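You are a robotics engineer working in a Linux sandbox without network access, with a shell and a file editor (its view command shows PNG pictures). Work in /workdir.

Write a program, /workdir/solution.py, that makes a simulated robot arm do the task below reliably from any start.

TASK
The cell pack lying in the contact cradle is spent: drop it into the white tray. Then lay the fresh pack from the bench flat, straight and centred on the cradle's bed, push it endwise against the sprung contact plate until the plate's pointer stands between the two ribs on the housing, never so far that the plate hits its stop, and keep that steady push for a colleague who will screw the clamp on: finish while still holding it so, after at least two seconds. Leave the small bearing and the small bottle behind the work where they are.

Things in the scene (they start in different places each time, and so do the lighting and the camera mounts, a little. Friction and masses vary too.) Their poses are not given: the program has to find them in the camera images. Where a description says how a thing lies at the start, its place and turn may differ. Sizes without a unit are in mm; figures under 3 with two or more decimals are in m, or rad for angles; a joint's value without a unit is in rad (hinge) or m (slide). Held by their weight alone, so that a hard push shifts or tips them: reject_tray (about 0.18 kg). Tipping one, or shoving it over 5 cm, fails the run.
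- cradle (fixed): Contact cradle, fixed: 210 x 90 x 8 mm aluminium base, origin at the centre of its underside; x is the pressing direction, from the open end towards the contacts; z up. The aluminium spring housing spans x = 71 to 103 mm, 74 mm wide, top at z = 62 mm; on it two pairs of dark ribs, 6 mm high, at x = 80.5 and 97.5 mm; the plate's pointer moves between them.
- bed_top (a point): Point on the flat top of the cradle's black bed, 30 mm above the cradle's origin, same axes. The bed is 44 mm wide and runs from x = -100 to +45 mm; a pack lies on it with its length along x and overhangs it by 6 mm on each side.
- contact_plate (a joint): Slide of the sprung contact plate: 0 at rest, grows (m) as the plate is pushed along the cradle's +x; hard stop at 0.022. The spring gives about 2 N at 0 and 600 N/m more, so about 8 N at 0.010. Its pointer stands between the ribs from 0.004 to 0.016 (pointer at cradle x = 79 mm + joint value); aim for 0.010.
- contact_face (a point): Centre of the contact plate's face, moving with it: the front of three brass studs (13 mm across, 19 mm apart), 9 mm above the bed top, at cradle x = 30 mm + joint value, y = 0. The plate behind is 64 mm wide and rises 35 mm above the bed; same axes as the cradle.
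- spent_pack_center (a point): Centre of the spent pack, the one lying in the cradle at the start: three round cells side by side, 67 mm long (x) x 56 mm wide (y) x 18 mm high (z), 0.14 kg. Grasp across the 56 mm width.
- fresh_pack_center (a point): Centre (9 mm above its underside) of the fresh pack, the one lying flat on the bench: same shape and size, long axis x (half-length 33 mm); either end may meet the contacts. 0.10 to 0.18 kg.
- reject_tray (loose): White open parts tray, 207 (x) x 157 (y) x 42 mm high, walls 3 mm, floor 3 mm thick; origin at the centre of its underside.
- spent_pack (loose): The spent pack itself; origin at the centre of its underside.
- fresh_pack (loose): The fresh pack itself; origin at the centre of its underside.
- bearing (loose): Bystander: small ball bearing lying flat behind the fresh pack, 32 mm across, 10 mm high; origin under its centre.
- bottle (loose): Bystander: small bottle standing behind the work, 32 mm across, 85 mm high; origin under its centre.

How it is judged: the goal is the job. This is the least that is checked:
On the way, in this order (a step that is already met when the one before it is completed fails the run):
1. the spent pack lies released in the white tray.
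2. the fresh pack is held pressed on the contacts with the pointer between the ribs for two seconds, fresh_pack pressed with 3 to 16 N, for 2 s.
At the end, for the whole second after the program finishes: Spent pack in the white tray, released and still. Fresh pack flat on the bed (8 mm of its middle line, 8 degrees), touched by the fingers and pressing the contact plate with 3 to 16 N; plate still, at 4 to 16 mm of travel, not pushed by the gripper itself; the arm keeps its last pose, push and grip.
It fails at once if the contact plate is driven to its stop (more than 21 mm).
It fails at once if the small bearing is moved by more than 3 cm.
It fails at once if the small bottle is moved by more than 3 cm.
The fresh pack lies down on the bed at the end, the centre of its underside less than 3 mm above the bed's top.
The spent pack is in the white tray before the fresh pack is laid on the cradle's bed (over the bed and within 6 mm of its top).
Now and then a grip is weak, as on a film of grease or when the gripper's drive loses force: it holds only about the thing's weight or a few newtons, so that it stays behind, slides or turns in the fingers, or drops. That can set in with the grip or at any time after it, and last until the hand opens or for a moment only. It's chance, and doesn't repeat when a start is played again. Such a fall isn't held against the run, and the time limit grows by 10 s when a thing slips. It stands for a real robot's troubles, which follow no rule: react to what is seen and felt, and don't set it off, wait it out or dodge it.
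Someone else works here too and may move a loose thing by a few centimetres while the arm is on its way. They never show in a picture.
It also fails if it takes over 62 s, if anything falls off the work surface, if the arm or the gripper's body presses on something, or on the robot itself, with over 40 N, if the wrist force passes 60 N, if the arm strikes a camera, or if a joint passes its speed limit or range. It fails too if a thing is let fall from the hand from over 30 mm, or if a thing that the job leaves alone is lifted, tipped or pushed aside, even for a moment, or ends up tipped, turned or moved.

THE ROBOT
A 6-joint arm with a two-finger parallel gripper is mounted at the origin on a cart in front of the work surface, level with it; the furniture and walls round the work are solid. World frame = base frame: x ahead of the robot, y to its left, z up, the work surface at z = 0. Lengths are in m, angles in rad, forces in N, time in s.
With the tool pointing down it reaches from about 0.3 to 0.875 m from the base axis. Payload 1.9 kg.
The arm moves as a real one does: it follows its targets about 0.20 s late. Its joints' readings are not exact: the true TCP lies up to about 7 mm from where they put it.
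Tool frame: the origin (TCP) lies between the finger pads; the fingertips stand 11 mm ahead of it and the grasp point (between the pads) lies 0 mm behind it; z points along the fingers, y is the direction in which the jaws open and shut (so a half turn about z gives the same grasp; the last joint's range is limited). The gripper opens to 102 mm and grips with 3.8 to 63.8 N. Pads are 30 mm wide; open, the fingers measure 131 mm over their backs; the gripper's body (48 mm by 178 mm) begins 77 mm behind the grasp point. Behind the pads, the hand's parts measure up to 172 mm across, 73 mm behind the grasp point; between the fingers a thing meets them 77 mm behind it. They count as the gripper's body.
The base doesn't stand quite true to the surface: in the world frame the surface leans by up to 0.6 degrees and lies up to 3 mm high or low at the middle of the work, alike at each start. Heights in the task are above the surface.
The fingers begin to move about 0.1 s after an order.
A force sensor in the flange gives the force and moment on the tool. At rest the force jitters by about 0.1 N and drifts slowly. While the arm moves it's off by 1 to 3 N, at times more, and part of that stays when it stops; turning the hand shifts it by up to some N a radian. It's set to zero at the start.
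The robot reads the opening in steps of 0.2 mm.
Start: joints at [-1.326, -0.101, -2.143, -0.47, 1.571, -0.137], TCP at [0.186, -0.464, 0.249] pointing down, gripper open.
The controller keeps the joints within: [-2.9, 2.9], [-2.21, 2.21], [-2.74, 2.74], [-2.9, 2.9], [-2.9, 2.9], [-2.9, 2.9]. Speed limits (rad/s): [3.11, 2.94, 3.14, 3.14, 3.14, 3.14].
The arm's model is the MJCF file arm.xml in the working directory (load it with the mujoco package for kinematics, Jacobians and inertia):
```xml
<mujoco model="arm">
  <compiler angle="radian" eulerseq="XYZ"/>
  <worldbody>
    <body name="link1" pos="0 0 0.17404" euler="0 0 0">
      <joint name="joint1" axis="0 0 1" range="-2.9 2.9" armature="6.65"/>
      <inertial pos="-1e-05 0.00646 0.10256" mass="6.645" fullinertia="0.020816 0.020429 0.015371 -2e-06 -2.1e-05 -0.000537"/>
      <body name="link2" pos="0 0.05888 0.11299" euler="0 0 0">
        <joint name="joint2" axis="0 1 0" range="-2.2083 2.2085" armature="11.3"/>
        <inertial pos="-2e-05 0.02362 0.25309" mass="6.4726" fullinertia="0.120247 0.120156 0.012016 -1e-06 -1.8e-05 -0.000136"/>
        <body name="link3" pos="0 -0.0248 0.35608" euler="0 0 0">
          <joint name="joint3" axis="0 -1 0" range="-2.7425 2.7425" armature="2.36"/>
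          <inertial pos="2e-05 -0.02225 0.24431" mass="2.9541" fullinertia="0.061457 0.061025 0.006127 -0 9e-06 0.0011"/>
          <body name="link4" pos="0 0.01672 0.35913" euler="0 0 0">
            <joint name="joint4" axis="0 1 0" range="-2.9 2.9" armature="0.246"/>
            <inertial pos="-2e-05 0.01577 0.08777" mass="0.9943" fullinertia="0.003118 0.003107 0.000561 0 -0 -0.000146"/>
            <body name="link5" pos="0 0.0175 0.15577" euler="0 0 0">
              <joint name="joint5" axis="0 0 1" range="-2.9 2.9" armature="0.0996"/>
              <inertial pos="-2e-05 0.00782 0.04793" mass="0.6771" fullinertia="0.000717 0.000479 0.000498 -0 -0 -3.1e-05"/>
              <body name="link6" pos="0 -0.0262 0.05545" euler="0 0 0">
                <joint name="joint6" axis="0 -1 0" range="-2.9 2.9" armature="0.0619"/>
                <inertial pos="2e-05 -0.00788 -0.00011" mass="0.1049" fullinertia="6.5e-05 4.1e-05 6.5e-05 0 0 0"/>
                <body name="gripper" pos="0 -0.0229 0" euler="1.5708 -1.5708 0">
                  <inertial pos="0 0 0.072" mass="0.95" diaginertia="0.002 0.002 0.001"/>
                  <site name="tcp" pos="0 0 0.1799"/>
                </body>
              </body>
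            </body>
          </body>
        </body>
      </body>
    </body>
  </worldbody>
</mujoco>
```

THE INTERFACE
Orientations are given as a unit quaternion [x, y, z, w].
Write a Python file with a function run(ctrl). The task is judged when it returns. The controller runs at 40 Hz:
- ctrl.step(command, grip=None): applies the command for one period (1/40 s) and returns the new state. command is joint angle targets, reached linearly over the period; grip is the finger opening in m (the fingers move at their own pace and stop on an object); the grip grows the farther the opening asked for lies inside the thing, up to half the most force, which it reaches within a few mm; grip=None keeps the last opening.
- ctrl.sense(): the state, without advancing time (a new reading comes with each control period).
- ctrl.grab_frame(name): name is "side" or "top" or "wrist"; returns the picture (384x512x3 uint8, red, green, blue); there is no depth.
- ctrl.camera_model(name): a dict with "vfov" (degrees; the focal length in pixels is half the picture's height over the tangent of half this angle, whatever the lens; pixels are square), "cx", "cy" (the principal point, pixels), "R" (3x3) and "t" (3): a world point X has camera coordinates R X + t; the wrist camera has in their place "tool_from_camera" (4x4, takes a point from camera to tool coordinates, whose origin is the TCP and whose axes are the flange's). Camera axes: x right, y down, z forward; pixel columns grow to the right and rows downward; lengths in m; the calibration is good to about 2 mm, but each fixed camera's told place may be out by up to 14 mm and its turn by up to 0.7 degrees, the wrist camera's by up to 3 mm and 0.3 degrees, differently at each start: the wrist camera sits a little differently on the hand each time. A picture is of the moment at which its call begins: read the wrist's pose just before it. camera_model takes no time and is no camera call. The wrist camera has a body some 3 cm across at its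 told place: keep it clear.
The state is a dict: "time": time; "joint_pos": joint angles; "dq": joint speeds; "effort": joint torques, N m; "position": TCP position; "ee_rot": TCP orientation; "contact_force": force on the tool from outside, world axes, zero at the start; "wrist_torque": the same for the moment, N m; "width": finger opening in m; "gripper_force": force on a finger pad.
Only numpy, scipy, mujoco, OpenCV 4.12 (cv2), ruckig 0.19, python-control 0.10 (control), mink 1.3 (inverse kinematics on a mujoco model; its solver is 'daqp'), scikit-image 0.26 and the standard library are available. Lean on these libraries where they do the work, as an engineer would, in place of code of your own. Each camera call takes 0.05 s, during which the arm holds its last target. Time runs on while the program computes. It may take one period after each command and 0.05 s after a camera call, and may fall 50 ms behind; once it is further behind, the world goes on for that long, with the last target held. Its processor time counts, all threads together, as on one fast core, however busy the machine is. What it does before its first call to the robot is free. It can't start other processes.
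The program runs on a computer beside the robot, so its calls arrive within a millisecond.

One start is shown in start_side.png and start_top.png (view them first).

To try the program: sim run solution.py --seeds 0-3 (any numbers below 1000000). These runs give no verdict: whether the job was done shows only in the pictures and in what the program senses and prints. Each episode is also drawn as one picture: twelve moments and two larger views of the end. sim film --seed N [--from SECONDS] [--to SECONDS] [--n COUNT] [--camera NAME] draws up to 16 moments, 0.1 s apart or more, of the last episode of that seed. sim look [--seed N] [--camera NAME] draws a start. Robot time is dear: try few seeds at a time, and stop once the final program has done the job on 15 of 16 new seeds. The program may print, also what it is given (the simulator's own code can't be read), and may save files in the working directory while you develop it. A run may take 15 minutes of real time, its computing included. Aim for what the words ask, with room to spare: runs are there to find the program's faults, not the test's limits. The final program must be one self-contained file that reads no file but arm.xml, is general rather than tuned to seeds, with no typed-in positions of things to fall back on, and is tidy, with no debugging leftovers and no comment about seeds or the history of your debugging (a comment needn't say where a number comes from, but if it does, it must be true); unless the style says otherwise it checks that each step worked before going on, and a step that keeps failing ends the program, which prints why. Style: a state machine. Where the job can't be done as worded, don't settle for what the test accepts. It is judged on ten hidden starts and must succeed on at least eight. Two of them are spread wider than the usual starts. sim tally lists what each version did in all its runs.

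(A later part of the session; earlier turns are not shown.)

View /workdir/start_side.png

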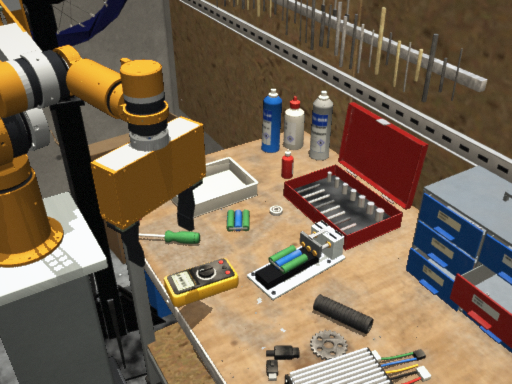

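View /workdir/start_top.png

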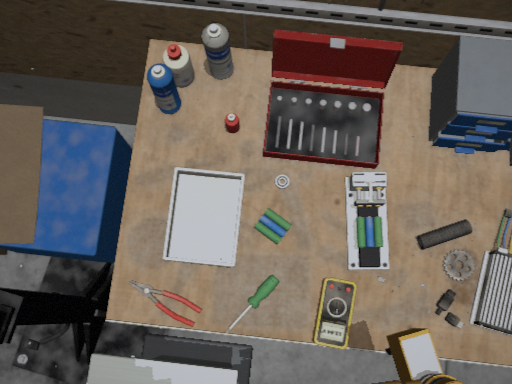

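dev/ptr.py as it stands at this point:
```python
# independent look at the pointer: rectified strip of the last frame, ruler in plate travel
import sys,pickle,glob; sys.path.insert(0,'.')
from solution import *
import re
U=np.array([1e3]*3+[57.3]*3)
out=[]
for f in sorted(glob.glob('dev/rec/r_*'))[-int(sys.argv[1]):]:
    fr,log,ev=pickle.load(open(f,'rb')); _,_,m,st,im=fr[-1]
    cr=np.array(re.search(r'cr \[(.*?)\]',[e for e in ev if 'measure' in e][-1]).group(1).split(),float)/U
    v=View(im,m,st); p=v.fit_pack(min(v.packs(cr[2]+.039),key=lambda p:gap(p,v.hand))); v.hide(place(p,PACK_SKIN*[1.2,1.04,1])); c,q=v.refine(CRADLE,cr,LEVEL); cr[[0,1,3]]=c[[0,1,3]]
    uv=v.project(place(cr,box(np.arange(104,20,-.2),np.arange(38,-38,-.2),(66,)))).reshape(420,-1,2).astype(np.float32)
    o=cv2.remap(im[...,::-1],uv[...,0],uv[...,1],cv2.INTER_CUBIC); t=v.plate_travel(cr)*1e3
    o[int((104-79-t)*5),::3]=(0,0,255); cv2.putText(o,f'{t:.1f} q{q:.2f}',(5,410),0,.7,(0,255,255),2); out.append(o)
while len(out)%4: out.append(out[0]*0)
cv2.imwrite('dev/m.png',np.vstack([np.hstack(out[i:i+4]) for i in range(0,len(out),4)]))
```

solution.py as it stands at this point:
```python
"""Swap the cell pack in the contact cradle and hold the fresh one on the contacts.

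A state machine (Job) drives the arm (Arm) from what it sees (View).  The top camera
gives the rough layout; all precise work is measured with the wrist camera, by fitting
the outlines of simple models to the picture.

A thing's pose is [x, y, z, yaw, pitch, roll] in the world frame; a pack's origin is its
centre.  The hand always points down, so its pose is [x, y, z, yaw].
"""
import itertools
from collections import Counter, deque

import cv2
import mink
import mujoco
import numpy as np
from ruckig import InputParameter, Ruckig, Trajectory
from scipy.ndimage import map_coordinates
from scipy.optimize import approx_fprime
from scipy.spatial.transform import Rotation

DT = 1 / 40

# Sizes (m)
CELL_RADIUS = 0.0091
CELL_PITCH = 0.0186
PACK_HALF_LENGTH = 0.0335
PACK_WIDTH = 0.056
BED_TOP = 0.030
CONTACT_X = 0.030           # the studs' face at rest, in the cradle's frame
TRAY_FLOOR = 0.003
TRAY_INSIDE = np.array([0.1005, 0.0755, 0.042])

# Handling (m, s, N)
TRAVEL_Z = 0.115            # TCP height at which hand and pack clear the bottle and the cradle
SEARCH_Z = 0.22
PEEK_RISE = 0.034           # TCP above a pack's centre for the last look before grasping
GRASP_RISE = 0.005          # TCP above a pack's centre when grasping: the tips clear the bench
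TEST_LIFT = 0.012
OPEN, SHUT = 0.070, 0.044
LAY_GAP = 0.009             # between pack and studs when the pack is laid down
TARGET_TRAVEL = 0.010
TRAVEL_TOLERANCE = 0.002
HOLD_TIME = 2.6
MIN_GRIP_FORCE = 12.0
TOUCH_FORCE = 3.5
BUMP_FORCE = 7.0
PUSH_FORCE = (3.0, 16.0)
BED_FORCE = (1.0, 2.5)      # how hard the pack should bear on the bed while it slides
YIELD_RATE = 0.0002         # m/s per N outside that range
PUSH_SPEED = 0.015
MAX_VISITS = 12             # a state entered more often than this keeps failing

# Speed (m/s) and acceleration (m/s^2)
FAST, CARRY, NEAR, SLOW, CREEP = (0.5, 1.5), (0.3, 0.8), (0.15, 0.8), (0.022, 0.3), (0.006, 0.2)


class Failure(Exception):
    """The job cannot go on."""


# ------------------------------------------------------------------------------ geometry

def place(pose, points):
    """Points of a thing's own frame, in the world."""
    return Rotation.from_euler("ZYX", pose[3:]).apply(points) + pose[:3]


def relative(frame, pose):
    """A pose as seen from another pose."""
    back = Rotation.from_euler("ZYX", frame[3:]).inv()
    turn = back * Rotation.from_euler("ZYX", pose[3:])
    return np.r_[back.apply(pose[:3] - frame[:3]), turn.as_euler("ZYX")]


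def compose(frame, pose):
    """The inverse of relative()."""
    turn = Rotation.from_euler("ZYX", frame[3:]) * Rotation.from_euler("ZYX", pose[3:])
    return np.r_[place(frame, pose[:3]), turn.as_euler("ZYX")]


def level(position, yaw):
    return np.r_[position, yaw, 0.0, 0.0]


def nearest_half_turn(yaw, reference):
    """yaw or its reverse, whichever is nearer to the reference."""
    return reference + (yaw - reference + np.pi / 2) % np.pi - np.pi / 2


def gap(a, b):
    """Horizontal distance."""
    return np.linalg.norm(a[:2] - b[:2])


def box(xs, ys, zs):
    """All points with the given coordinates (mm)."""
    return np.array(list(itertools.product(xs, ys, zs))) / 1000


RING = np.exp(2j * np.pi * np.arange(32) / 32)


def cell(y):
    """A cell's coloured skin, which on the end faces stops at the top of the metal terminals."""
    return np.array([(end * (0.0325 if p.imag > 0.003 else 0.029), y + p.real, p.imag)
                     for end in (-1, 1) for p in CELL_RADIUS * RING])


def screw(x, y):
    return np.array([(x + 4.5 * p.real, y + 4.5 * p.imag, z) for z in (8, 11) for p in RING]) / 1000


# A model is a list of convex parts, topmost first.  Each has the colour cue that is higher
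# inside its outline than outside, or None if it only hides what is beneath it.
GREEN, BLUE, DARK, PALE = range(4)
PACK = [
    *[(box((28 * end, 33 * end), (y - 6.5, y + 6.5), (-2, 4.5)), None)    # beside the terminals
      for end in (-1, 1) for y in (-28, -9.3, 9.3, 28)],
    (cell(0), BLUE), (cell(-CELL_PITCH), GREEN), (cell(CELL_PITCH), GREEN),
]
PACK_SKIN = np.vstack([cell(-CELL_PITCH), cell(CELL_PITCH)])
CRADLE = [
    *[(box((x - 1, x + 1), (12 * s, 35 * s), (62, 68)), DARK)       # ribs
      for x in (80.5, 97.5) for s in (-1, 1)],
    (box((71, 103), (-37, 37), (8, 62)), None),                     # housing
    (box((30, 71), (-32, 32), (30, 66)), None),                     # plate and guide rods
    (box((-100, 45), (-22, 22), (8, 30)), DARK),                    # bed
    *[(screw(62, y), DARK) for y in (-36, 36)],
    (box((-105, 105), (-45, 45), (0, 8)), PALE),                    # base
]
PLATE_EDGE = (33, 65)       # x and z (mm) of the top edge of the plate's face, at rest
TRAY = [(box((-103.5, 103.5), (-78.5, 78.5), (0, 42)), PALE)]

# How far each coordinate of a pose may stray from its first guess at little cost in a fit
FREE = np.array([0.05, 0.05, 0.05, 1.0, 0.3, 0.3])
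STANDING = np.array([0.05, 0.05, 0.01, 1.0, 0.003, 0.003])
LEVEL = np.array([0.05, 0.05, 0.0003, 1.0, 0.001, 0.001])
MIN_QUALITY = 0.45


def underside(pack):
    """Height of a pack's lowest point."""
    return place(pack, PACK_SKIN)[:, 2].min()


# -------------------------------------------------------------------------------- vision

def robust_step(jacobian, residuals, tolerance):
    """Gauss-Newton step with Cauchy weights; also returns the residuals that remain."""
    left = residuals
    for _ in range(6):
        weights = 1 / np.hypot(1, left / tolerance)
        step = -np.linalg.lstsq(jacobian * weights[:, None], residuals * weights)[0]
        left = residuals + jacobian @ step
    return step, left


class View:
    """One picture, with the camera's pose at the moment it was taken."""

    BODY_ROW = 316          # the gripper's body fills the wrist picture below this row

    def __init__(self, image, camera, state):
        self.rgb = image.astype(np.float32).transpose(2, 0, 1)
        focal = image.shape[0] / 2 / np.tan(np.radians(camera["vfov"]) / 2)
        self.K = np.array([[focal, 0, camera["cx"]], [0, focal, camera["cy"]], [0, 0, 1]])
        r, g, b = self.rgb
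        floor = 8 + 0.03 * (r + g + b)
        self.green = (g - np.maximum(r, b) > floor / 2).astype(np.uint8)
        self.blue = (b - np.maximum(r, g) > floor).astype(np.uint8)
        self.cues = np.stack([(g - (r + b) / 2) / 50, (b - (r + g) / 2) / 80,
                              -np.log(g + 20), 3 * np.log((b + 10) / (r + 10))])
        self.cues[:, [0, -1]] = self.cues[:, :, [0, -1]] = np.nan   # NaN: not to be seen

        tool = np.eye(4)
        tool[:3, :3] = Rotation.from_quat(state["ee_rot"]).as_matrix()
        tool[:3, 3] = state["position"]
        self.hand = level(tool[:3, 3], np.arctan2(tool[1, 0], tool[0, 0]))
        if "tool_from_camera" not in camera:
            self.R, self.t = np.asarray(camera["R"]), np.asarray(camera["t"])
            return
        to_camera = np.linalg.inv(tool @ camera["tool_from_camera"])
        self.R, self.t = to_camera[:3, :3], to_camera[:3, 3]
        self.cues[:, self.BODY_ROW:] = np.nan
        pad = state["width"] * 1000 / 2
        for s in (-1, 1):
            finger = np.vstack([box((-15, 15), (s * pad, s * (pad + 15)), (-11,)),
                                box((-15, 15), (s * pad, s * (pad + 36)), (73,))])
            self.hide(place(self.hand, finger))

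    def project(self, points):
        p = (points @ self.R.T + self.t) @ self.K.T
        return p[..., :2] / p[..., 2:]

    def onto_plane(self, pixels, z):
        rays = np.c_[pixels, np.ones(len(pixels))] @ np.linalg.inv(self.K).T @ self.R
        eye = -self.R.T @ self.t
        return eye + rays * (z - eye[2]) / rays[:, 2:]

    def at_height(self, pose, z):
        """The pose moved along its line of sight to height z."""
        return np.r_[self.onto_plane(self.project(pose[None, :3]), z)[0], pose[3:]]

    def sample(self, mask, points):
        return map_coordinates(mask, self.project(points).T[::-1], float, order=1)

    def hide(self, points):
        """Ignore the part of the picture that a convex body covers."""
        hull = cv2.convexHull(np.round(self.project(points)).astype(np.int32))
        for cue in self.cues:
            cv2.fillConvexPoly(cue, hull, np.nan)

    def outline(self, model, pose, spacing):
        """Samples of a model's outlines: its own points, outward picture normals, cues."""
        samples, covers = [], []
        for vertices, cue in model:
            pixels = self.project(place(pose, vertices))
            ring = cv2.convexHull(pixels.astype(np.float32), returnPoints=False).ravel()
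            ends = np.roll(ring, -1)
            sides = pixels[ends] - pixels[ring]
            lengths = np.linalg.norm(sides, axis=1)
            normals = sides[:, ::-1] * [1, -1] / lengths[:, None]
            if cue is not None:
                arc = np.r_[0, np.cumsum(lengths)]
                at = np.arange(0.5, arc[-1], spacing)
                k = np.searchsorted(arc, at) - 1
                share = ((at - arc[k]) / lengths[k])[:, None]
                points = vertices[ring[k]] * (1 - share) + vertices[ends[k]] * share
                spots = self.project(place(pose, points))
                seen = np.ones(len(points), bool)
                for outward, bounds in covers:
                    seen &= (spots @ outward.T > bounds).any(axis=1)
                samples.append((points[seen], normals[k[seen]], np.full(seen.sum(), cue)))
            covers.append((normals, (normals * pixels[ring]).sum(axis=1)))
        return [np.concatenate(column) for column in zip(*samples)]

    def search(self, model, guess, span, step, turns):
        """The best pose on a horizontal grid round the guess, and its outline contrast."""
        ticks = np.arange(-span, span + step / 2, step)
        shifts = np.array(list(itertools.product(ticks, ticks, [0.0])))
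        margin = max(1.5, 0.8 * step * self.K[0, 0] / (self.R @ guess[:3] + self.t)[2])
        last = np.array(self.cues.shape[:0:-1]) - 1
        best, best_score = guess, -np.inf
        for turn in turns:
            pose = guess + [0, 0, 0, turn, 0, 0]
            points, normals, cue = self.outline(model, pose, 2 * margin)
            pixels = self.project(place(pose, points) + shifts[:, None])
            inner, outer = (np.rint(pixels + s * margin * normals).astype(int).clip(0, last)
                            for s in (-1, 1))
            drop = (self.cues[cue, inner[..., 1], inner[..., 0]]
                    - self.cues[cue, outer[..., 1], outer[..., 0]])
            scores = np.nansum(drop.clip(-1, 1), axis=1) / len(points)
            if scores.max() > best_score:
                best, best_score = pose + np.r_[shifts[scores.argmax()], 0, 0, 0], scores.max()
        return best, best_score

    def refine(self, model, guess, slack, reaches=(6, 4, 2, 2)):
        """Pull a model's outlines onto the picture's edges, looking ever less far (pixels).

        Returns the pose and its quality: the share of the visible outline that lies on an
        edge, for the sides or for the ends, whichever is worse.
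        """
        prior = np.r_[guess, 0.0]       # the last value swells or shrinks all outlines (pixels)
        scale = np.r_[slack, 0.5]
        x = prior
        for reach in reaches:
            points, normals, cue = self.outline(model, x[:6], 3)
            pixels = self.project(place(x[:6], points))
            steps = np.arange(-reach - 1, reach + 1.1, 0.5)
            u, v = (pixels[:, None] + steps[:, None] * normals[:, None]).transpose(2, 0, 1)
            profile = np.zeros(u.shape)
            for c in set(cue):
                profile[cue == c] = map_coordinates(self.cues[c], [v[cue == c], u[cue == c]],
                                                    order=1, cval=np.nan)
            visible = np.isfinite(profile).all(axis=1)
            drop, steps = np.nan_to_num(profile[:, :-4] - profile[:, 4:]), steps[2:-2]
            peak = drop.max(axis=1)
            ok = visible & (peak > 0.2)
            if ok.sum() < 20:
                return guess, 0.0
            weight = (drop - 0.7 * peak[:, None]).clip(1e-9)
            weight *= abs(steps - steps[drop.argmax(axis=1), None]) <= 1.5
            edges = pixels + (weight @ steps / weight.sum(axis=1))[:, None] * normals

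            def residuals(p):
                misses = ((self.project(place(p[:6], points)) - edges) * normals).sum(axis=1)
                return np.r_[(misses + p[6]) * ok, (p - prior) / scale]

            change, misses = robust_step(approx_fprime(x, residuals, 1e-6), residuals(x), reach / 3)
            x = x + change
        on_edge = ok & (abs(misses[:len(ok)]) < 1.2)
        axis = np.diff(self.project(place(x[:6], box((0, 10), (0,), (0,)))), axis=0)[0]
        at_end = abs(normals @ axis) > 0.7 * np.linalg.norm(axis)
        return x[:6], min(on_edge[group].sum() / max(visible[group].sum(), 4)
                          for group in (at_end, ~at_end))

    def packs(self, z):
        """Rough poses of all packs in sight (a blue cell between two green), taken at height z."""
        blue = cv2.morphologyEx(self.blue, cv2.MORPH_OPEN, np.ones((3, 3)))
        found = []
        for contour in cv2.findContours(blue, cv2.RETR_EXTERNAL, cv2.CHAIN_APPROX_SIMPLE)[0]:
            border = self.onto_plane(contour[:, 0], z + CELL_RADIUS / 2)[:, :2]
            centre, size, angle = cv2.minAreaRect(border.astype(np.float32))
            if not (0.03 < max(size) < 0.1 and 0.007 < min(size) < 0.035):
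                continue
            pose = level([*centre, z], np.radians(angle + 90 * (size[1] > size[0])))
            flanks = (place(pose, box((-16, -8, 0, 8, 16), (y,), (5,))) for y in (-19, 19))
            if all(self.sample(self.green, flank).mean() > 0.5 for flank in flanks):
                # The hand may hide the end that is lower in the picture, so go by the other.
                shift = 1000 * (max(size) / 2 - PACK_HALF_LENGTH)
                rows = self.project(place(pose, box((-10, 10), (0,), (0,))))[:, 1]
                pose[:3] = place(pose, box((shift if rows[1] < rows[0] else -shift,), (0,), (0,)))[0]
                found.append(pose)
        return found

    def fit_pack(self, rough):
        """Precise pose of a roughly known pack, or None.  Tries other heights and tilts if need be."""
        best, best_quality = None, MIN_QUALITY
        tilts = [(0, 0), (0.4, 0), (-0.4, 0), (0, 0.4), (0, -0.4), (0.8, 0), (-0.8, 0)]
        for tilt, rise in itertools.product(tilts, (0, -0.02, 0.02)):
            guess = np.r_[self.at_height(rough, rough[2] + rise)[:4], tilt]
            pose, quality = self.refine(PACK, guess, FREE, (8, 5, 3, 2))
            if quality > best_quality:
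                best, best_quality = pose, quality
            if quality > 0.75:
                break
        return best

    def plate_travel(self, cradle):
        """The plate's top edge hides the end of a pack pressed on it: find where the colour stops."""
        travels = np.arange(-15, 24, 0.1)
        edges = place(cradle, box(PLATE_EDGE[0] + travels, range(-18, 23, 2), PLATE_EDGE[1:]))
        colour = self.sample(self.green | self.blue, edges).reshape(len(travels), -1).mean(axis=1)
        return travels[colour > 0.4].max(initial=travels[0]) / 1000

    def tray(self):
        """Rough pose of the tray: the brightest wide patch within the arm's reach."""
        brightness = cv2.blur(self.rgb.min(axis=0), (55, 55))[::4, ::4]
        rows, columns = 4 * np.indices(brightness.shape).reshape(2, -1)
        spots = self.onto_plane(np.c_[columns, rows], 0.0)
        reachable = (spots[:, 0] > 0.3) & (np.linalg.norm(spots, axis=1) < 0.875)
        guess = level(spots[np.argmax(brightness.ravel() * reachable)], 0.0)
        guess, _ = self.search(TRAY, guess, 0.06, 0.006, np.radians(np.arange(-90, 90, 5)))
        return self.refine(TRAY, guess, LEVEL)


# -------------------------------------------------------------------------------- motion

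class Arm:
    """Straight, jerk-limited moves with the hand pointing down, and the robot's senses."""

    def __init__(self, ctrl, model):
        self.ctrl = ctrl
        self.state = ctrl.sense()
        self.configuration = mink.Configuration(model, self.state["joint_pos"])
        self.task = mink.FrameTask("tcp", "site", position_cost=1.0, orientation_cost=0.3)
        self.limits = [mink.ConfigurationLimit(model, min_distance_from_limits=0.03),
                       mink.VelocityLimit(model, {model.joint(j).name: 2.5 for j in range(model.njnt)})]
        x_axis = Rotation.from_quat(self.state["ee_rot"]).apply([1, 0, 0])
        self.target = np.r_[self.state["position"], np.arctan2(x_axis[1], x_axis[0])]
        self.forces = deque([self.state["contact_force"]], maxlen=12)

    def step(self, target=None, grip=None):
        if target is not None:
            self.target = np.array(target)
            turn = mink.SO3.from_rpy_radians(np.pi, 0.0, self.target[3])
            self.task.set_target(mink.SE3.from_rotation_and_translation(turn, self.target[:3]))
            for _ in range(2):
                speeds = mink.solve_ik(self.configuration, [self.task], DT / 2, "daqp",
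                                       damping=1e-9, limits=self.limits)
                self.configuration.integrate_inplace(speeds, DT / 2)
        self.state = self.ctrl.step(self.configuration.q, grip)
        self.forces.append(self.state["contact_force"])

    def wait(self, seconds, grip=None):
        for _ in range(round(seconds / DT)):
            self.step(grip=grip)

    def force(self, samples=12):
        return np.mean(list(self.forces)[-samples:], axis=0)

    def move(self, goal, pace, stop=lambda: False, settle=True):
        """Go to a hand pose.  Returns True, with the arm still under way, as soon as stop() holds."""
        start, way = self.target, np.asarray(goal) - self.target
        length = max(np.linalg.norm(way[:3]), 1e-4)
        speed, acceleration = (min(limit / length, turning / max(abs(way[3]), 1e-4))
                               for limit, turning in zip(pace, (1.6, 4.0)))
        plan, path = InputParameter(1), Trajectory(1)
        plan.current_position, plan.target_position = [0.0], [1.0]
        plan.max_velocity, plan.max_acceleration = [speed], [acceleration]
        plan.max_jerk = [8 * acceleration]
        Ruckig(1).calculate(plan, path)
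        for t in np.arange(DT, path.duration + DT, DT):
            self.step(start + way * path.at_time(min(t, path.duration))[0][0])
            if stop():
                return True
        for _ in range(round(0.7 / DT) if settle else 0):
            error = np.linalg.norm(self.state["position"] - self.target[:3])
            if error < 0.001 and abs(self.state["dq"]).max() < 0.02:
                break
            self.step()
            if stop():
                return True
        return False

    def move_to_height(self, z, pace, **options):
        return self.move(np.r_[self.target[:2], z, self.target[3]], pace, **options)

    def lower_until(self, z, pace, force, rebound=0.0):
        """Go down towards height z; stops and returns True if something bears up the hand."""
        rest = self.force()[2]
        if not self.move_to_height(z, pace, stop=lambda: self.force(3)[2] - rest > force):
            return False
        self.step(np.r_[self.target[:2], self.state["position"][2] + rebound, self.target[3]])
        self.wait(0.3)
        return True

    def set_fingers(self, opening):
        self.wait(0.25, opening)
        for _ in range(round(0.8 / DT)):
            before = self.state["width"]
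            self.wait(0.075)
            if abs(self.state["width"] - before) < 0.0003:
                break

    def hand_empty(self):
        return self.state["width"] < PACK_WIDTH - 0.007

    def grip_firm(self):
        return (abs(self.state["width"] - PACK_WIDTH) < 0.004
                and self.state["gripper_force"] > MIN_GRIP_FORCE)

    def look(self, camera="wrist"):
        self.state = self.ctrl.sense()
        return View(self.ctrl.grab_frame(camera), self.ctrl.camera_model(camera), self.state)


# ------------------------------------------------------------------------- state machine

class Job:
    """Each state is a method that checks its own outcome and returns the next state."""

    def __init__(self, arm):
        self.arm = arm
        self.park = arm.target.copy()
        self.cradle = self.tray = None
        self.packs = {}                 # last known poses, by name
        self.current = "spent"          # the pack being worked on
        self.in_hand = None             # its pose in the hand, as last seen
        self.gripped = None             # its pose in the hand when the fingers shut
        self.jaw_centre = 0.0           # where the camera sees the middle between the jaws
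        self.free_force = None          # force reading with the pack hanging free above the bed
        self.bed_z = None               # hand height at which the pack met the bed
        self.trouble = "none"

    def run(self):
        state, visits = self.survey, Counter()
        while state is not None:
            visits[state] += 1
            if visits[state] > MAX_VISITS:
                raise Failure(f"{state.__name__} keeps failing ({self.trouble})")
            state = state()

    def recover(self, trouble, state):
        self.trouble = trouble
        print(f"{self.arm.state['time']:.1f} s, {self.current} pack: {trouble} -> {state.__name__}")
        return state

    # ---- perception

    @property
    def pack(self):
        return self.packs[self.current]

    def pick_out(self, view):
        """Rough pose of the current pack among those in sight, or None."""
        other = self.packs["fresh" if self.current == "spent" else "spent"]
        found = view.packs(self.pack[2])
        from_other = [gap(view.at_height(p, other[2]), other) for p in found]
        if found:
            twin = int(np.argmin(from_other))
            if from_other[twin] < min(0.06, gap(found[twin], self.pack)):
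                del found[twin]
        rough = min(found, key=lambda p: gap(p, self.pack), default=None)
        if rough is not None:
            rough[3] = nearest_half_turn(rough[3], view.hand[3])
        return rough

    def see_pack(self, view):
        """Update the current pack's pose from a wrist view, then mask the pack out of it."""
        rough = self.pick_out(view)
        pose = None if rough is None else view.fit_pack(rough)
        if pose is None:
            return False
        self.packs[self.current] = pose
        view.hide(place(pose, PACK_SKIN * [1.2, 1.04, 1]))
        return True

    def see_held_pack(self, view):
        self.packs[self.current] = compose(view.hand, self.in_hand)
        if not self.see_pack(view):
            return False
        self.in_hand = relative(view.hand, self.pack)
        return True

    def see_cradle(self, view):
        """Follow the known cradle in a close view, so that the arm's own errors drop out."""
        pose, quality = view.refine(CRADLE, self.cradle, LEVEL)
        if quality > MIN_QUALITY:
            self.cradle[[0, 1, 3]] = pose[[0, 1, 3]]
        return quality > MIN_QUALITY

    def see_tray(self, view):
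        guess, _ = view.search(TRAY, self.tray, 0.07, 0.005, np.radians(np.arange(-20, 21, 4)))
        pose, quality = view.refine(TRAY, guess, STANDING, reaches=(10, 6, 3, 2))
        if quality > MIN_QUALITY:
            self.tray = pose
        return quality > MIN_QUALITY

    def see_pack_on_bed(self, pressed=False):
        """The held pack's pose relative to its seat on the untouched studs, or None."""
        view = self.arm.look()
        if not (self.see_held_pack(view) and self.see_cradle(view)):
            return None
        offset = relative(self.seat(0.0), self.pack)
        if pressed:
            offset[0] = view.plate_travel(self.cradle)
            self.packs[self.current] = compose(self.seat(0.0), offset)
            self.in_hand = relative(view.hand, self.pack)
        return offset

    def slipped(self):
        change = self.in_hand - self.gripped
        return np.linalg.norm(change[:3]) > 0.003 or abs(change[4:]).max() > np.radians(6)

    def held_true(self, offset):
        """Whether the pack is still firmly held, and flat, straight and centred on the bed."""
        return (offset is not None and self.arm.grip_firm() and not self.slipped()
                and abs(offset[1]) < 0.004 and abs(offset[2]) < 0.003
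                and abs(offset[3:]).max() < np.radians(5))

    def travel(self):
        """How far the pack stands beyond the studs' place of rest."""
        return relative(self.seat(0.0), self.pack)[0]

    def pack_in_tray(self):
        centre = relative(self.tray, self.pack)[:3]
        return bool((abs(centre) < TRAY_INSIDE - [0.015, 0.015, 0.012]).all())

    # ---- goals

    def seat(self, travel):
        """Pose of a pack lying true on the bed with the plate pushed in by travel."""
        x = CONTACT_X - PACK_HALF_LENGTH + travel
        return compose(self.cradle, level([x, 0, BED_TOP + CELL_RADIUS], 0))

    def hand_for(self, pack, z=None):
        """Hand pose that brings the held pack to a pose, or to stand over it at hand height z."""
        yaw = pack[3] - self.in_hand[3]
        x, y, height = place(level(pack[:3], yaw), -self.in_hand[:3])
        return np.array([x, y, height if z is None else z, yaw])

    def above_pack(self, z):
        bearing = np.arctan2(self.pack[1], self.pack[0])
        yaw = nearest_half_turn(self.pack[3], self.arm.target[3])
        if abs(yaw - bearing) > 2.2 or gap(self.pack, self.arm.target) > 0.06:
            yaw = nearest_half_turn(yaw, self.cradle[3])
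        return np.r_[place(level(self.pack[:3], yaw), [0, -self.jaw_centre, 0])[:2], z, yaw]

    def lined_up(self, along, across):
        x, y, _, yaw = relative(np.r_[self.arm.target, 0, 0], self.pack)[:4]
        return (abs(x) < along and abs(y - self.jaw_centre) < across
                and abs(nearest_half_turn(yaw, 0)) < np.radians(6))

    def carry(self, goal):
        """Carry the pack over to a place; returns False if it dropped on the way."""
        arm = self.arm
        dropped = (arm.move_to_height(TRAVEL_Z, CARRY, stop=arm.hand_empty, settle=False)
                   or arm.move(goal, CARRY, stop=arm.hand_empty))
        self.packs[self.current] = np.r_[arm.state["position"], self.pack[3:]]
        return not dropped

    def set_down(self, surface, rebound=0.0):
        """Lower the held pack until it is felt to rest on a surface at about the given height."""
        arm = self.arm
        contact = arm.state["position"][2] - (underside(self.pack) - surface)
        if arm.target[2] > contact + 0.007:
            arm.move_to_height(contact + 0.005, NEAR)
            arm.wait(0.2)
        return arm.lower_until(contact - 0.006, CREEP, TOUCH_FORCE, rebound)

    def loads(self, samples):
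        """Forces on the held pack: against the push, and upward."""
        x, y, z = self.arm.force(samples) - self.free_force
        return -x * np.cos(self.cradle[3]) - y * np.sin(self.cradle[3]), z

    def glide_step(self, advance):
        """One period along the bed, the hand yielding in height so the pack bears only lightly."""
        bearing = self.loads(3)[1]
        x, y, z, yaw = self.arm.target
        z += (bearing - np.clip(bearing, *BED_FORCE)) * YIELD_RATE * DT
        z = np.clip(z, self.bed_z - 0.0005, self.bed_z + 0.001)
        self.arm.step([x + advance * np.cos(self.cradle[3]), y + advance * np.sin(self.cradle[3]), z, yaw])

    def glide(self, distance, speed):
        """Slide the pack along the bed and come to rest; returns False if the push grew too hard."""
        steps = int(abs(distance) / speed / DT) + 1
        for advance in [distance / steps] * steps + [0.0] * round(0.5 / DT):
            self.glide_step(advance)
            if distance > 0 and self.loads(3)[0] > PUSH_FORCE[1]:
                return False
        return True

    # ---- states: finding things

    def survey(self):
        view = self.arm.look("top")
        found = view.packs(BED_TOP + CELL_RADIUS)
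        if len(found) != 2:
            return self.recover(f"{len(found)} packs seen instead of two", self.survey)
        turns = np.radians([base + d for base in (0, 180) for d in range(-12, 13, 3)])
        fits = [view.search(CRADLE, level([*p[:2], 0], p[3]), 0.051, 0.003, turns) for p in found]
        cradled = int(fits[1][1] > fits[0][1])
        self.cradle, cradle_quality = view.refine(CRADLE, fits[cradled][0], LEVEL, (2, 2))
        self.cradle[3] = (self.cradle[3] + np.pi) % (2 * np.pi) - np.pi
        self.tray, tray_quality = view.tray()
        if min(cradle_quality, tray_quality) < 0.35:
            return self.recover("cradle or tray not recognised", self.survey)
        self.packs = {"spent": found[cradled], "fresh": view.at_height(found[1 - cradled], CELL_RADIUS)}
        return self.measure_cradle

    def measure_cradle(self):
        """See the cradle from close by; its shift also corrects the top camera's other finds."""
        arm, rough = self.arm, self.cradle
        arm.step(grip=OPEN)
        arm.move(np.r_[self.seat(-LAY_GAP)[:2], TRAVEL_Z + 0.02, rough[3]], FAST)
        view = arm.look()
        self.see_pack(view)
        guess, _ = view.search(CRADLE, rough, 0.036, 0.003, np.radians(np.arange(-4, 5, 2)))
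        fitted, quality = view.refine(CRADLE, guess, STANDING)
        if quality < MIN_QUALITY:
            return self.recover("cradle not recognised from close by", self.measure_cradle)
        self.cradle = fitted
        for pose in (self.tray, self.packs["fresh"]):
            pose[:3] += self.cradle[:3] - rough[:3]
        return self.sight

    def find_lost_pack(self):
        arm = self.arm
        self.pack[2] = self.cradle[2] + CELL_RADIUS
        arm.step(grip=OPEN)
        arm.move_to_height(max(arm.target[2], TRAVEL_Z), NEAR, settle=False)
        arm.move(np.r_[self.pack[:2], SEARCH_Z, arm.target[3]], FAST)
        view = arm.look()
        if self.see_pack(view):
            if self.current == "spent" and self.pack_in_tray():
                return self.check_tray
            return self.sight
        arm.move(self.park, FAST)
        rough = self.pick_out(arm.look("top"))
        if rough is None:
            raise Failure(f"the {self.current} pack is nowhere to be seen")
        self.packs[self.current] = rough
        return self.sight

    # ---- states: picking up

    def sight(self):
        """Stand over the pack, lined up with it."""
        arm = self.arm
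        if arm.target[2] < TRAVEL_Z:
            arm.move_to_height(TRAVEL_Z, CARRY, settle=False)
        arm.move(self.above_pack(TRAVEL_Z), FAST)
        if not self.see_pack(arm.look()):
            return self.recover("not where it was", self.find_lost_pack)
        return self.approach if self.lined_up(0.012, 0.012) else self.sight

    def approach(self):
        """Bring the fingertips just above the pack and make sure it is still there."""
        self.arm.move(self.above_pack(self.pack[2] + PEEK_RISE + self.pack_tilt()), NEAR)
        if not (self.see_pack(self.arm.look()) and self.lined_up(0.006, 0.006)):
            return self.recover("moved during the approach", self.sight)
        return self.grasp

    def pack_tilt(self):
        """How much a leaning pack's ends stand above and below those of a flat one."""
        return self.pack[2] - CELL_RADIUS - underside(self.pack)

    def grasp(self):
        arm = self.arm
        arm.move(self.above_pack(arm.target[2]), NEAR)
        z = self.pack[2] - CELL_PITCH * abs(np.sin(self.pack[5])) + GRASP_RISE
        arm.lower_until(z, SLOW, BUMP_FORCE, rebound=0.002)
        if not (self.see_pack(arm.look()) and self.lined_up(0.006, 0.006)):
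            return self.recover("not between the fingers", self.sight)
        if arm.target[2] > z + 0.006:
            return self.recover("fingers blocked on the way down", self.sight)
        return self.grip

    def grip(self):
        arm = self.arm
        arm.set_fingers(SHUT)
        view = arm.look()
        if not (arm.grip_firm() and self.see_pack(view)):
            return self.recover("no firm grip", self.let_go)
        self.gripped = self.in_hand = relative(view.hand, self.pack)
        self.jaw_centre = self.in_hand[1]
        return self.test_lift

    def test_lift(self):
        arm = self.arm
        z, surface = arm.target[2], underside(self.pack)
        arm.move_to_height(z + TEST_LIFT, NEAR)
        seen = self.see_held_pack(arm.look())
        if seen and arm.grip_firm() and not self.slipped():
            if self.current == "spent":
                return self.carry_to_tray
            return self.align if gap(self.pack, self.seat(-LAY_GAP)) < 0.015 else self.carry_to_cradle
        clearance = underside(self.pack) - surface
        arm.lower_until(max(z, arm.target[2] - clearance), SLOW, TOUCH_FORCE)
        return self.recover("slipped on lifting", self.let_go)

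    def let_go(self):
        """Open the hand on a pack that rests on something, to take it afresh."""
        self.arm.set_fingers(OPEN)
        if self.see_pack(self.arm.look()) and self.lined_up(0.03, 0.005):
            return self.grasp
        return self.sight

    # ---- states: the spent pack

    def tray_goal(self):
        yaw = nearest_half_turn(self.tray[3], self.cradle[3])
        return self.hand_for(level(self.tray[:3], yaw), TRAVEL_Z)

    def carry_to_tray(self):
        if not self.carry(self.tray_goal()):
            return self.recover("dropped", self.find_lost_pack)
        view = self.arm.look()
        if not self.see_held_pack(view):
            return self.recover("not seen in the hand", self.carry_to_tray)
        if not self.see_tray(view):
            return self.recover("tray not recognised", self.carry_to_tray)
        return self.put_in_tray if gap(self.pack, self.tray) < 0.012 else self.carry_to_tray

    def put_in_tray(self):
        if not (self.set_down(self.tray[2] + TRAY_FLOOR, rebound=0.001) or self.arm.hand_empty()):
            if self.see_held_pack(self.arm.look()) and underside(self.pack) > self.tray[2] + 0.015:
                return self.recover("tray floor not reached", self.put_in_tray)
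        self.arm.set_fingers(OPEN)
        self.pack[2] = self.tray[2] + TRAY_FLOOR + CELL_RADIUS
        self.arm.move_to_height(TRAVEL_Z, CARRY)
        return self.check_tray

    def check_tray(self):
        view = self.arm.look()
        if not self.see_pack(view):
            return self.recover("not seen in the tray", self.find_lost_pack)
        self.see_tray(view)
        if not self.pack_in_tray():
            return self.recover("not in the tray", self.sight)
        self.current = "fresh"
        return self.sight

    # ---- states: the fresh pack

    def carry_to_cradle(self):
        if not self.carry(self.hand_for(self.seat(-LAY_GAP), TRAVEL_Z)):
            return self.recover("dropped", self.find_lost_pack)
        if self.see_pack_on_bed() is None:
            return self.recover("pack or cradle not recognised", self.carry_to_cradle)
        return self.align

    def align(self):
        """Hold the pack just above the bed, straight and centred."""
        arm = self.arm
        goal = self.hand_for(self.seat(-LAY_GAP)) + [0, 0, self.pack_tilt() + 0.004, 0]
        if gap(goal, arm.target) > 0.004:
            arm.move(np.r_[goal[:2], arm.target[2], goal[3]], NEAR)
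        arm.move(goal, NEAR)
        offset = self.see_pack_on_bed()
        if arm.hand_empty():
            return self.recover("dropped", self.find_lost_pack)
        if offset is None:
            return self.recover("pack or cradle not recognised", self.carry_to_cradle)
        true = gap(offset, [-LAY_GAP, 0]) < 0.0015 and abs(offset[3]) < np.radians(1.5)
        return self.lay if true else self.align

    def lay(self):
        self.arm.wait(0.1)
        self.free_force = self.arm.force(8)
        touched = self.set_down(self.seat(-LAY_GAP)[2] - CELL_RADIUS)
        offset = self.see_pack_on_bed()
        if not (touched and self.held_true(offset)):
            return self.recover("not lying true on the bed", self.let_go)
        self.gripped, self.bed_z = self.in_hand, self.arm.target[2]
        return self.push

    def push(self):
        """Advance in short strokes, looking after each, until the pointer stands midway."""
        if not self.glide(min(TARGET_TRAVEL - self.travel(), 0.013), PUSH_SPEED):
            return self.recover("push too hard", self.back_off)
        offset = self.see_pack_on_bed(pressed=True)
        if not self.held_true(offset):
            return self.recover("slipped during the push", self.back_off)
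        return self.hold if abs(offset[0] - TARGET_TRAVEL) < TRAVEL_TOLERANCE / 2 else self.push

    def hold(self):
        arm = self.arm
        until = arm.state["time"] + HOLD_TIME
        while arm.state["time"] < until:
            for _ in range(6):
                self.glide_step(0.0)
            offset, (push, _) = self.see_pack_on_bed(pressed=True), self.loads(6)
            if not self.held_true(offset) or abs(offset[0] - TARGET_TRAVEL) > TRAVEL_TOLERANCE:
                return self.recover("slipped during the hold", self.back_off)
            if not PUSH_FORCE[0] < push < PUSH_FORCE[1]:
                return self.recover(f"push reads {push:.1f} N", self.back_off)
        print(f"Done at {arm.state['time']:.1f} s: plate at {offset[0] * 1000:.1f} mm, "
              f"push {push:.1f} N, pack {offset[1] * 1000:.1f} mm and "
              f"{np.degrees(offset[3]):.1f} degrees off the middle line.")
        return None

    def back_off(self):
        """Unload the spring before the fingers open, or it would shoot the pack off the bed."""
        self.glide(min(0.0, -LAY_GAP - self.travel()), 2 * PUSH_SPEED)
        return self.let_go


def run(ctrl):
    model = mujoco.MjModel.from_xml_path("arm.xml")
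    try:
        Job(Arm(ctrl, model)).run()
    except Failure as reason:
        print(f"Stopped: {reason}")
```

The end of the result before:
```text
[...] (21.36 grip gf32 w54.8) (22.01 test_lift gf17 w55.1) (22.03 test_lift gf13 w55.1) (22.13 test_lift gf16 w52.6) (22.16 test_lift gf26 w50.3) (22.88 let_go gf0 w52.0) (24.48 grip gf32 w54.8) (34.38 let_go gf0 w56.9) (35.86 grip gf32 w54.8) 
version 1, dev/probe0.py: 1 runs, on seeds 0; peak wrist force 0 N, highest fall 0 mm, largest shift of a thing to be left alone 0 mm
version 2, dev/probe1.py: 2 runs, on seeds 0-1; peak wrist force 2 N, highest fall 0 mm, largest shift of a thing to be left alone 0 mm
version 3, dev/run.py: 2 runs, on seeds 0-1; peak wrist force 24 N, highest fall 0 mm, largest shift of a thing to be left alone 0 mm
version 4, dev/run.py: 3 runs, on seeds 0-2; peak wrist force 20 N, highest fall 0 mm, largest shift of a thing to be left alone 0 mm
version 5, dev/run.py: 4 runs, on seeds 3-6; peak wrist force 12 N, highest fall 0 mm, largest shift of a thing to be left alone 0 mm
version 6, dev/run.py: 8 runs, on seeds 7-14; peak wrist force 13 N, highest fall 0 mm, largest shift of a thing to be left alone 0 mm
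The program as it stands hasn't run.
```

```bash
cd /workdir; cp solution.py dev/v6.py; python - <<'E'
s=open('solution.py').read()
def rep(a,b):
    global s
    assert s.count(a)==1,(s.count(a),a); s=s.replace(a,b)
def between(a,b,new):
    global s
    i=s.index(a); j=s.index(b,i); s=s[:i]+new+s[j:]

rep("MIN_GRIP_FORCE = 12.0","MIN_GRIP_FORCE = 24.0")
rep("OPEN, SHUT = 0.070, 0.044","OPEN, OPEN_ENDWISE, SHUT = 0.068, 0.080, 0.044")
rep("TRAY_FLOOR = 0.003\n","FINGERTIP = 0.011           # below the TCP\nTRAY_FLOOR = 0.003\n")
rep("HOLD_TIME = 2.6","MAX_CREEP = 0.0007          # of the plate during the hold\nHOLD_TIME = 2.6")
rep('''    """The job cannot go on."""
''','''    """The job cannot go on."""


class Dropped(Exception):
    """The pack has left the fingers."""
''')
# ---- arm
rep('''maxlen=12)
''','''maxlen=12)
        self.holding = False
''')
rep('''        self.forces.append(self.state["contact_force"])
''','''        self.forces.append(self.state["contact_force"])
        if self.holding and self.state["width"] < PACK_WIDTH - 0.0035:
            self.holding = False
            self.halt(grip=OPEN)
            raise Dropped

    def halt(self, rise=0.0, grip=None):
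        """Stop a descent where the lagging arm really is, not where its target has got to."""
        z = max(self.target[2], self.state["position"][2] + rise)
        self.step(np.r_[self.target[:2], z, self.target[3]], grip)
''')
rep('''        self.step(np.r_[self.target[:2], self.state["position"][2] + rebound, self.target[3]])
''','''        self.halt(rebound)
''')
between("    def set_fingers","    def look(",'''    def set_fingers(self, opening):
        self.holding = False
        self.wait(0.25, opening)
        for _ in range(10):
            before = self.state["width"]
            self.wait(0.075)
            if abs(self.state["width"] - before) < 0.0003:
                break

    def grip_firm(self, width=PACK_WIDTH):
        return abs(self.state["width"] - width) < 0.0035 and self.state["gripper_force"] > MIN_GRIP_FORCE

''')
# ---- job
rep('''            state = state()
''','''            try:
                state = state()
            except Dropped:
                state = self.recover("left the fingers", self.after_drop)
''')
rep('''    def pick_out(self, view):
        """Rough pose of the current pack among those in sight, or None."""
        other = self.packs["fresh" if self.current == "spent" else "spent"]
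''','''    @pack.setter
    def pack(self, pose):
        self.packs[self.current] = pose

    @property
    def other_pack(self):
        return self.packs["fresh" if self.current == "spent" else "spent"]

    def pick_out(self, view):
        """Rough pose of the current pack among those in sight, or None."""
        other = self.other_pack
''')
head,tail=s.split("    @property\n    def other_pack"); s=head+"    @property\n    def other_pack"+tail.replace("self.packs[self.current] = ","self.pack = ")
between("    def above_pack","    def lined_up",'''    def above_pack(self, z, turn=0.0):
        """Hand pose over the pack, turned as little as the last joint's range allows."""
        yaw = nearest_half_turn(self.pack[3] + turn, self.arm.target[3])
        bearing = np.arctan2(self.pack[1], self.pack[0])
        if abs(yaw - bearing) > 2.2 or gap(self.pack, self.arm.target) > 0.06:
            yaw = nearest_half_turn(yaw, self.cradle[3])
        return np.r_[place(level(self.pack[:3], yaw), [0, -self.jaw_centre, 0])[:2], z, yaw]

    def grasp_height(self):
        return self.pack[2] - CELL_PITCH * abs(np.sin(self.pack[5])) + GRASP_RISE

    def peek_height(self):
        return max(self.pack[2] + self.pack_tilt() + PEEK_RISE,
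                   self.tray[2] + TRAY_INSIDE[2] + FINGERTIP + 0.004)

    def pack_tilt(self):
        """How much a leaning pack reaches above and below a flat one."""
        return self.pack[2] - CELL_RADIUS - underside(self.pack)

    def obstacle_tops(self, points):
        """Height of the tray, cradle or other pack under each point; -inf over the bare bench."""
        tops = np.full(len(points), -np.inf)
        bodies = [(self.tray, TRAY[0][0]), (self.other_pack, PACK_SKIN),
                  *((self.cradle, part) for part, _ in CRADLE)]
        for pose, part in bodies:
            local = Rotation.from_euler("z", -pose[3]).apply(points - pose[:3])
            over = ((local > part.min(axis=0)) & (local < part.max(axis=0)))[:, :2].all(axis=1)
            tops[over] = np.maximum(tops[over], pose[2] + part[:, 2].max())
        return tops

    def lowest_hand(self, turn, opening):
        """How far down the open hand can go over the pack before a finger meets something."""
        sides = np.outer((-1, 1), 1000 * opening / 2 + np.array([0, 8, 16])).ravel()
        tips = place(np.r_[self.above_pack(0.0, turn), 0, 0], box((-16, 0, 16), sides, (0,)))
        return self.obstacle_tops(tips).max() + FINGERTIP

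    def free_spot(self):
        """A place on the bench near the pack, and towards the middle of the work, with room round it."""
        spots = self.pack[:3] + box(range(-120, 121, 10), range(-120, 121, 10), (0,))
        room = np.outer((0.02, 0.04, 0.06), np.c_[RING.real, RING.imag, 0 * RING.real]).reshape(-1, 3)
        tops = self.obstacle_tops((spots[:, None] + room).reshape(-1, 3))
        crowding = np.isfinite(tops).reshape(len(spots), -1).sum(axis=1)
        middle = (self.tray + self.cradle) / 2
        return spots[np.argmin(crowding + [gap(s, self.pack) + gap(s, middle) / 2 for s in spots])]

''')
between("    def carry(self, goal)","    def set_down","")
between("        if len(found) != 2:","        self.cradle, cradle_quality",'''        if len(found) < 2:
            return self.recover("fewer than two packs seen", self.survey)
        turns = np.radians([base + d for base in (0, 180) for d in range(-12, 13, 3)])
        fits = [view.search(CRADLE, level([*p[:2], 0], p[3]), 0.051, 0.003, turns) for p in found]
        cradled = int(np.argmax([score for _, score in fits]))
''')
rep('''        self.packs = {"spent": found[cradled], "fresh": view.at_height(found[1 - cradled], CELL_RADIUS)}
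''','''        spent = found.pop(cradled)
        fresh = min(found, key=lambda p: gap(p, (self.tray + self.cradle) / 2))
        self.packs = {"spent": spent, "fresh": view.at_height(fresh, CELL_RADIUS)}
''')
between("    def find_lost_pack","    # ---- states: the spent pack",'''    def after_drop(self):
        hand = self.arm.state["position"]
        surface = max(self.cradle[2], min(self.obstacle_tops(hand[None])[0], self.cradle[2] + BED_TOP))
        self.pack = level([*hand[:2], surface + CELL_RADIUS], self.pack[3])
        return self.let_go

    def find_lost_pack(self):
        """Look from higher up, and failing that, with the top camera and the arm out of its way."""
        arm = self.arm
        self.pack[2] = self.cradle[2] + 2 * CELL_RADIUS
        arm.rise()
        arm.move(np.r_[self.pack[:2], SEARCH_Z, arm.target[3]], FAST)
        if self.see_pack(arm.look()):
            return self.sight
        arm.move(self.park, FAST)
        rough = self.pick_out(arm.look("top"))
        if rough is None:
            raise Failure(f"the {self.current} pack is nowhere to be seen")
        self.pack = rough
        return self.sight

    # ---- states: picking up

    def sight(self):
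        """Stand over the pack, lined up with it, and decide how to take it."""
        arm = self.arm
        arm.rise()
        arm.move(self.above_pack(TRAVEL_Z), FAST)
        if not self.see_pack(arm.look()):
            return self.recover("not where it was", self.find_lost_pack)
        if not self.lined_up(0.012, 0.012):
            return self.sight
        if self.current == "spent" and gap(self.pack, self.tray) < 0.15:
            self.see_tray(arm.look())
            if self.pack_in_tray():
                return self.check_tray
        awkward = self.lowest_hand(0.0, OPEN) > self.grasp_height() or abs(self.pack[5]) > MAX_ROLL
        if awkward and self.lowest_hand(np.pi / 2, OPEN_ENDWISE) < self.pack[2] + GRASP_RISE + 0.003:
            return self.recover("no room for the fingers beside it", self.move_clear)
        return self.approach

    def approach(self):
        """Bring the fingertips just above the pack and make sure it is still there."""
        z = max(self.peek_height(), self.lowest_hand(0.0, OPEN + 0.006) + 0.004)
        self.arm.move(self.above_pack(z), NEAR)
        if not (self.see_pack(self.arm.look()) and self.lined_up(0.006, 0.006)):
            return self.recover("moved during the approach", self.sight)
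        return self.grasp

    def grasp(self):
        """Lower the open fingers round the pack."""
        arm = self.arm
        arm.move(self.above_pack(arm.target[2]), NEAR)
        z = self.grasp_height()
        arm.lower_until(z, SLOW, BUMP_FORCE, rebound=0.002)
        if not (self.see_pack(arm.look()) and self.lined_up(0.006, 0.006)):
            return self.recover("not between the fingers", self.sight)
        if arm.target[2] > z + 0.005:
            return self.recover("a finger is blocked", self.move_clear)
        return self.grip

    def grip(self):
        arm = self.arm
        arm.set_fingers(SHUT)
        view = arm.look()
        if not (arm.grip_firm() and self.see_pack(view)):
            return self.recover("no firm grip", self.let_go)
        self.gripped = self.in_hand = relative(view.hand, self.pack)
        self.jaw_centre = self.in_hand[1]
        arm.holding = True
        return self.lift

    def lift(self):
        """Lift a little and see that the pack comes along; put it back if the grip fails."""
        arm = self.arm
        surface = underside(self.pack)
        arm.move_to_height(arm.target[2] + TEST_LIFT, NEAR)
        if self.see_held_pack(arm.look()) and arm.grip_firm() and not self.slipped():
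            if self.current == "fresh" and gap(self.pack, self.seat(-LAY_GAP)) < 0.015:
                return self.align
            if not arm.move_to_height(TRAVEL_Z, CARRY, stop=lambda: not arm.grip_firm(), settle=False):
                return self.carry_to_tray if self.current == "spent" else self.carry_to_cradle
            arm.halt()
            self.see_held_pack(arm.look())
        self.set_down(surface)
        self.pack[2] = surface + CELL_RADIUS
        return self.recover("weak grip on lifting", self.let_go)

    def let_go(self):
        """Open the hand on a pack that rests on something, to take it afresh."""
        arm = self.arm
        arm.set_fingers(OPEN)
        if not self.see_pack(arm.look()):
            return self.recover("not seen under the hand", self.find_lost_pack)
        between_fingers = (self.lined_up(0.02, 0.004) and arm.target[2] < self.peek_height()
                           and abs(self.pack[5]) < MAX_ROLL)
        return self.grasp if between_fingers and not self.pack_in_tray() else self.sight

    def move_clear(self):
        """Take an awkwardly lying pack by its ends and lay it flat where there is room."""
        arm = self.arm
        arm.rise()
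        arm.step(grip=OPEN_ENDWISE)
        arm.move(self.above_pack(TRAVEL_Z, np.pi / 2), FAST)
        arm.move_to_height(max(self.peek_height(), self.lowest_hand(np.pi / 2, OPEN_ENDWISE) + 0.004), NEAR)
        arm.lower_until(self.pack[2] + GRASP_RISE, SLOW, BUMP_FORCE, rebound=0.002)
        arm.set_fingers(SHUT)
        if arm.grip_firm(2 * PACK_HALF_LENGTH):
            arm.holding = True
            spot, hang = self.free_spot(), arm.target[2] - underside(self.pack)
            arm.rise()
            arm.move(np.r_[spot[:2], TRAVEL_Z, arm.target[3]], CARRY)
            self.pack[:3] = spot[0], spot[1], self.pack_tilt() + CELL_RADIUS + TRAVEL_Z - hang
            self.set_down(self.cradle[2], rebound=0.001)
            self.pack = level([*spot[:2], self.cradle[2] + CELL_RADIUS], self.pack[3])
        arm.set_fingers(OPEN_ENDWISE)
        arm.rise()
        arm.step(grip=OPEN)
        return self.sight

''')
rep('''    def lower_until(''','''    def rise(self):
        if self.target[2] < TRAVEL_Z:
            self.move_to_height(TRAVEL_Z, CARRY, settle=False)

    def lower_until(''')
rep("MAX_VISITS = 12 ","MAX_ROLL = np.radians(15)   # a pack leaning more than this is taken by its ends\nMAX_VISITS = 12 ")
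between("    def tray_goal","    def check_tray",'''    def carry_to_tray(self):
        arm = self.arm
        yaw = nearest_half_turn(self.tray[3], self.cradle[3])
        arm.move(self.hand_for(level(self.tray[:3], yaw), TRAVEL_Z), CARRY)
        view = arm.look()
        if not (self.see_held_pack(view) and self.see_tray(view)):
            return self.recover("pack or tray not recognised", self.carry_to_tray)
        return self.put_in_tray if gap(self.pack, self.tray) < 0.012 else self.carry_to_tray

    def put_in_tray(self):
        arm, floor = self.arm, self.tray[2] + TRAY_FLOOR
        self.set_down(floor, rebound=0.001)
        if self.see_held_pack(arm.look()) and underside(self.pack) > floor + 0.015:
            return self.recover("tray floor not reached", self.carry_to_tray)
        arm.set_fingers(OPEN)
        self.pack[2] = floor + CELL_RADIUS
        arm.move_to_height(TRAVEL_Z, CARRY)
        return self.check_tray

''')
rep('''        if not self.carry(self.hand_for(self.seat(-LAY_GAP), TRAVEL_Z)):
            return self.recover("dropped", self.find_lost_pack)
''','''        self.arm.move(self.hand_for(self.seat(-LAY_GAP), TRAVEL_Z), CARRY)
''')
rep('''        if arm.hand_empty():
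            return self.recover("dropped", self.find_lost_pack)
''','')
rep('''        until = arm.state["time"] + HOLD_TIME
''','''        until, travel = arm.state["time"] + HOLD_TIME, self.travel()
''')
rep("abs(offset[0] - TARGET_TRAVEL) > TRAVEL_TOLERANCE:","abs(offset[0] - travel) > MAX_CREEP:")
rep("< TRAVEL_TOLERANCE / 2","< TRAVEL_TOLERANCE")
rep("TRAVEL_TOLERANCE = 0.002","TRAVEL_TOLERANCE = 0.001")
open('solution.py','w').write(s)
E
python - <<'E'
# spread of travel readings within holds so far
import sys,pickle,glob,re; sys.path.insert(0,'/workdir')
from solution import *
U=np.array([1e3]*3+[57.3]*3)
for f in sorted(glob.glob('/workdir/dev/rec/r_*'))[-12:]:
    fr,log,ev=pickle.load(open(f,'rb'))
    cr=np.array(re.search(r'cr \[(.*?)\]',[e for e in ev if 'measure' in e][-1]).group(1).split(),float)/U
    T=[];Q=[]
    k=max(i for i,x in enumerate(fr) if x[0]=='push')
    for _,_,m,st,im in fr[k:]:
        v=View(im,m,st); r=min(v.packs(cr[2]+.039),key=lambda p:gap(p,v.hand)); p,q0=v.refine(PACK,r,FREE,(8,5,3,2)); v.hide(place(p,PACK_SKIN*[1.2,1.04,1])); c,q=v.refine(CRADLE,cr,LEVEL); cr[[0,1,3]]=c[[0,1,3]]
        T.append(v.plate_travel(cr)*1e3); Q.append((q0,q))
    print(np.round(T,1),np.min(Q,0).round(2))
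E
```

```text
[9.7 9.7 9.7 9.7 9.7 9.7 9.7 9.7 9.7 9.7 9.7 9.7 9.7 9.7] [1.   0.83]
[9.4 9.4 9.4 9.4 9.4 9.4 9.4 9.4 9.4 9.4 9.4 9.4 9.4 9.4] [1.   0.86]
[9.8 9.8 9.8 9.8 9.8 9.8 9.8 9.8 9.8 9.8 9.8 9.8 9.8 9.8] [0.97 0.86]
[9.1 9.1 9.1 9.1 9.1 9.1 9.1 9.1 9.1 9.1 9.1 9.1 9.1 9.1] [1.   0.85]
[9.3 9.4 9.4 9.4 9.4 9.4 9.4 9.4 9.4 9.4 9.4 9.4 9.4 9.4] [1.   0.89]
[9.7 9.7 9.7 9.6 9.7 9.7 9.7 9.6 9.6 9.6 9.6 9.6 9.6 9.6] [0.99 0.88]
[9.5 9.5 9.5 9.5 9.5 9.5 9.5 9.5 9.5 9.5 9.5 9.5 9.5 9.5] [1.   0.88]
[9.1 9.1 9.1 9.1 9.1 9.1 9.1 9.1 9.1 9.1 9.1 9.1 9.1 9.1] [1.   0.85]
[9.2 9.2 9.2 9.2 9.2 9.2 9.2 9.2 9.2 9.2 9.2 9.2 9.2 9.2] [1.   0.89]
[9.7 9.7 9.7 9.7 9.7 9.7 9.7 9.7 9.7 9.7 9.7 9.7 9.7 9.7] [1.   0.85]
[9.8 9.8 9.8 9.8 9.8 9.8 9.8 9.8 9.8 9.8 9.8 9.8 9.8 9.8 9.8] [1.  0.8]
[9.7 9.7 9.7 9.7 9.7 9.7 9.7 9.7 9.7 9.7 9.7 9.7 9.7 9.7] [1.   0.84]
```

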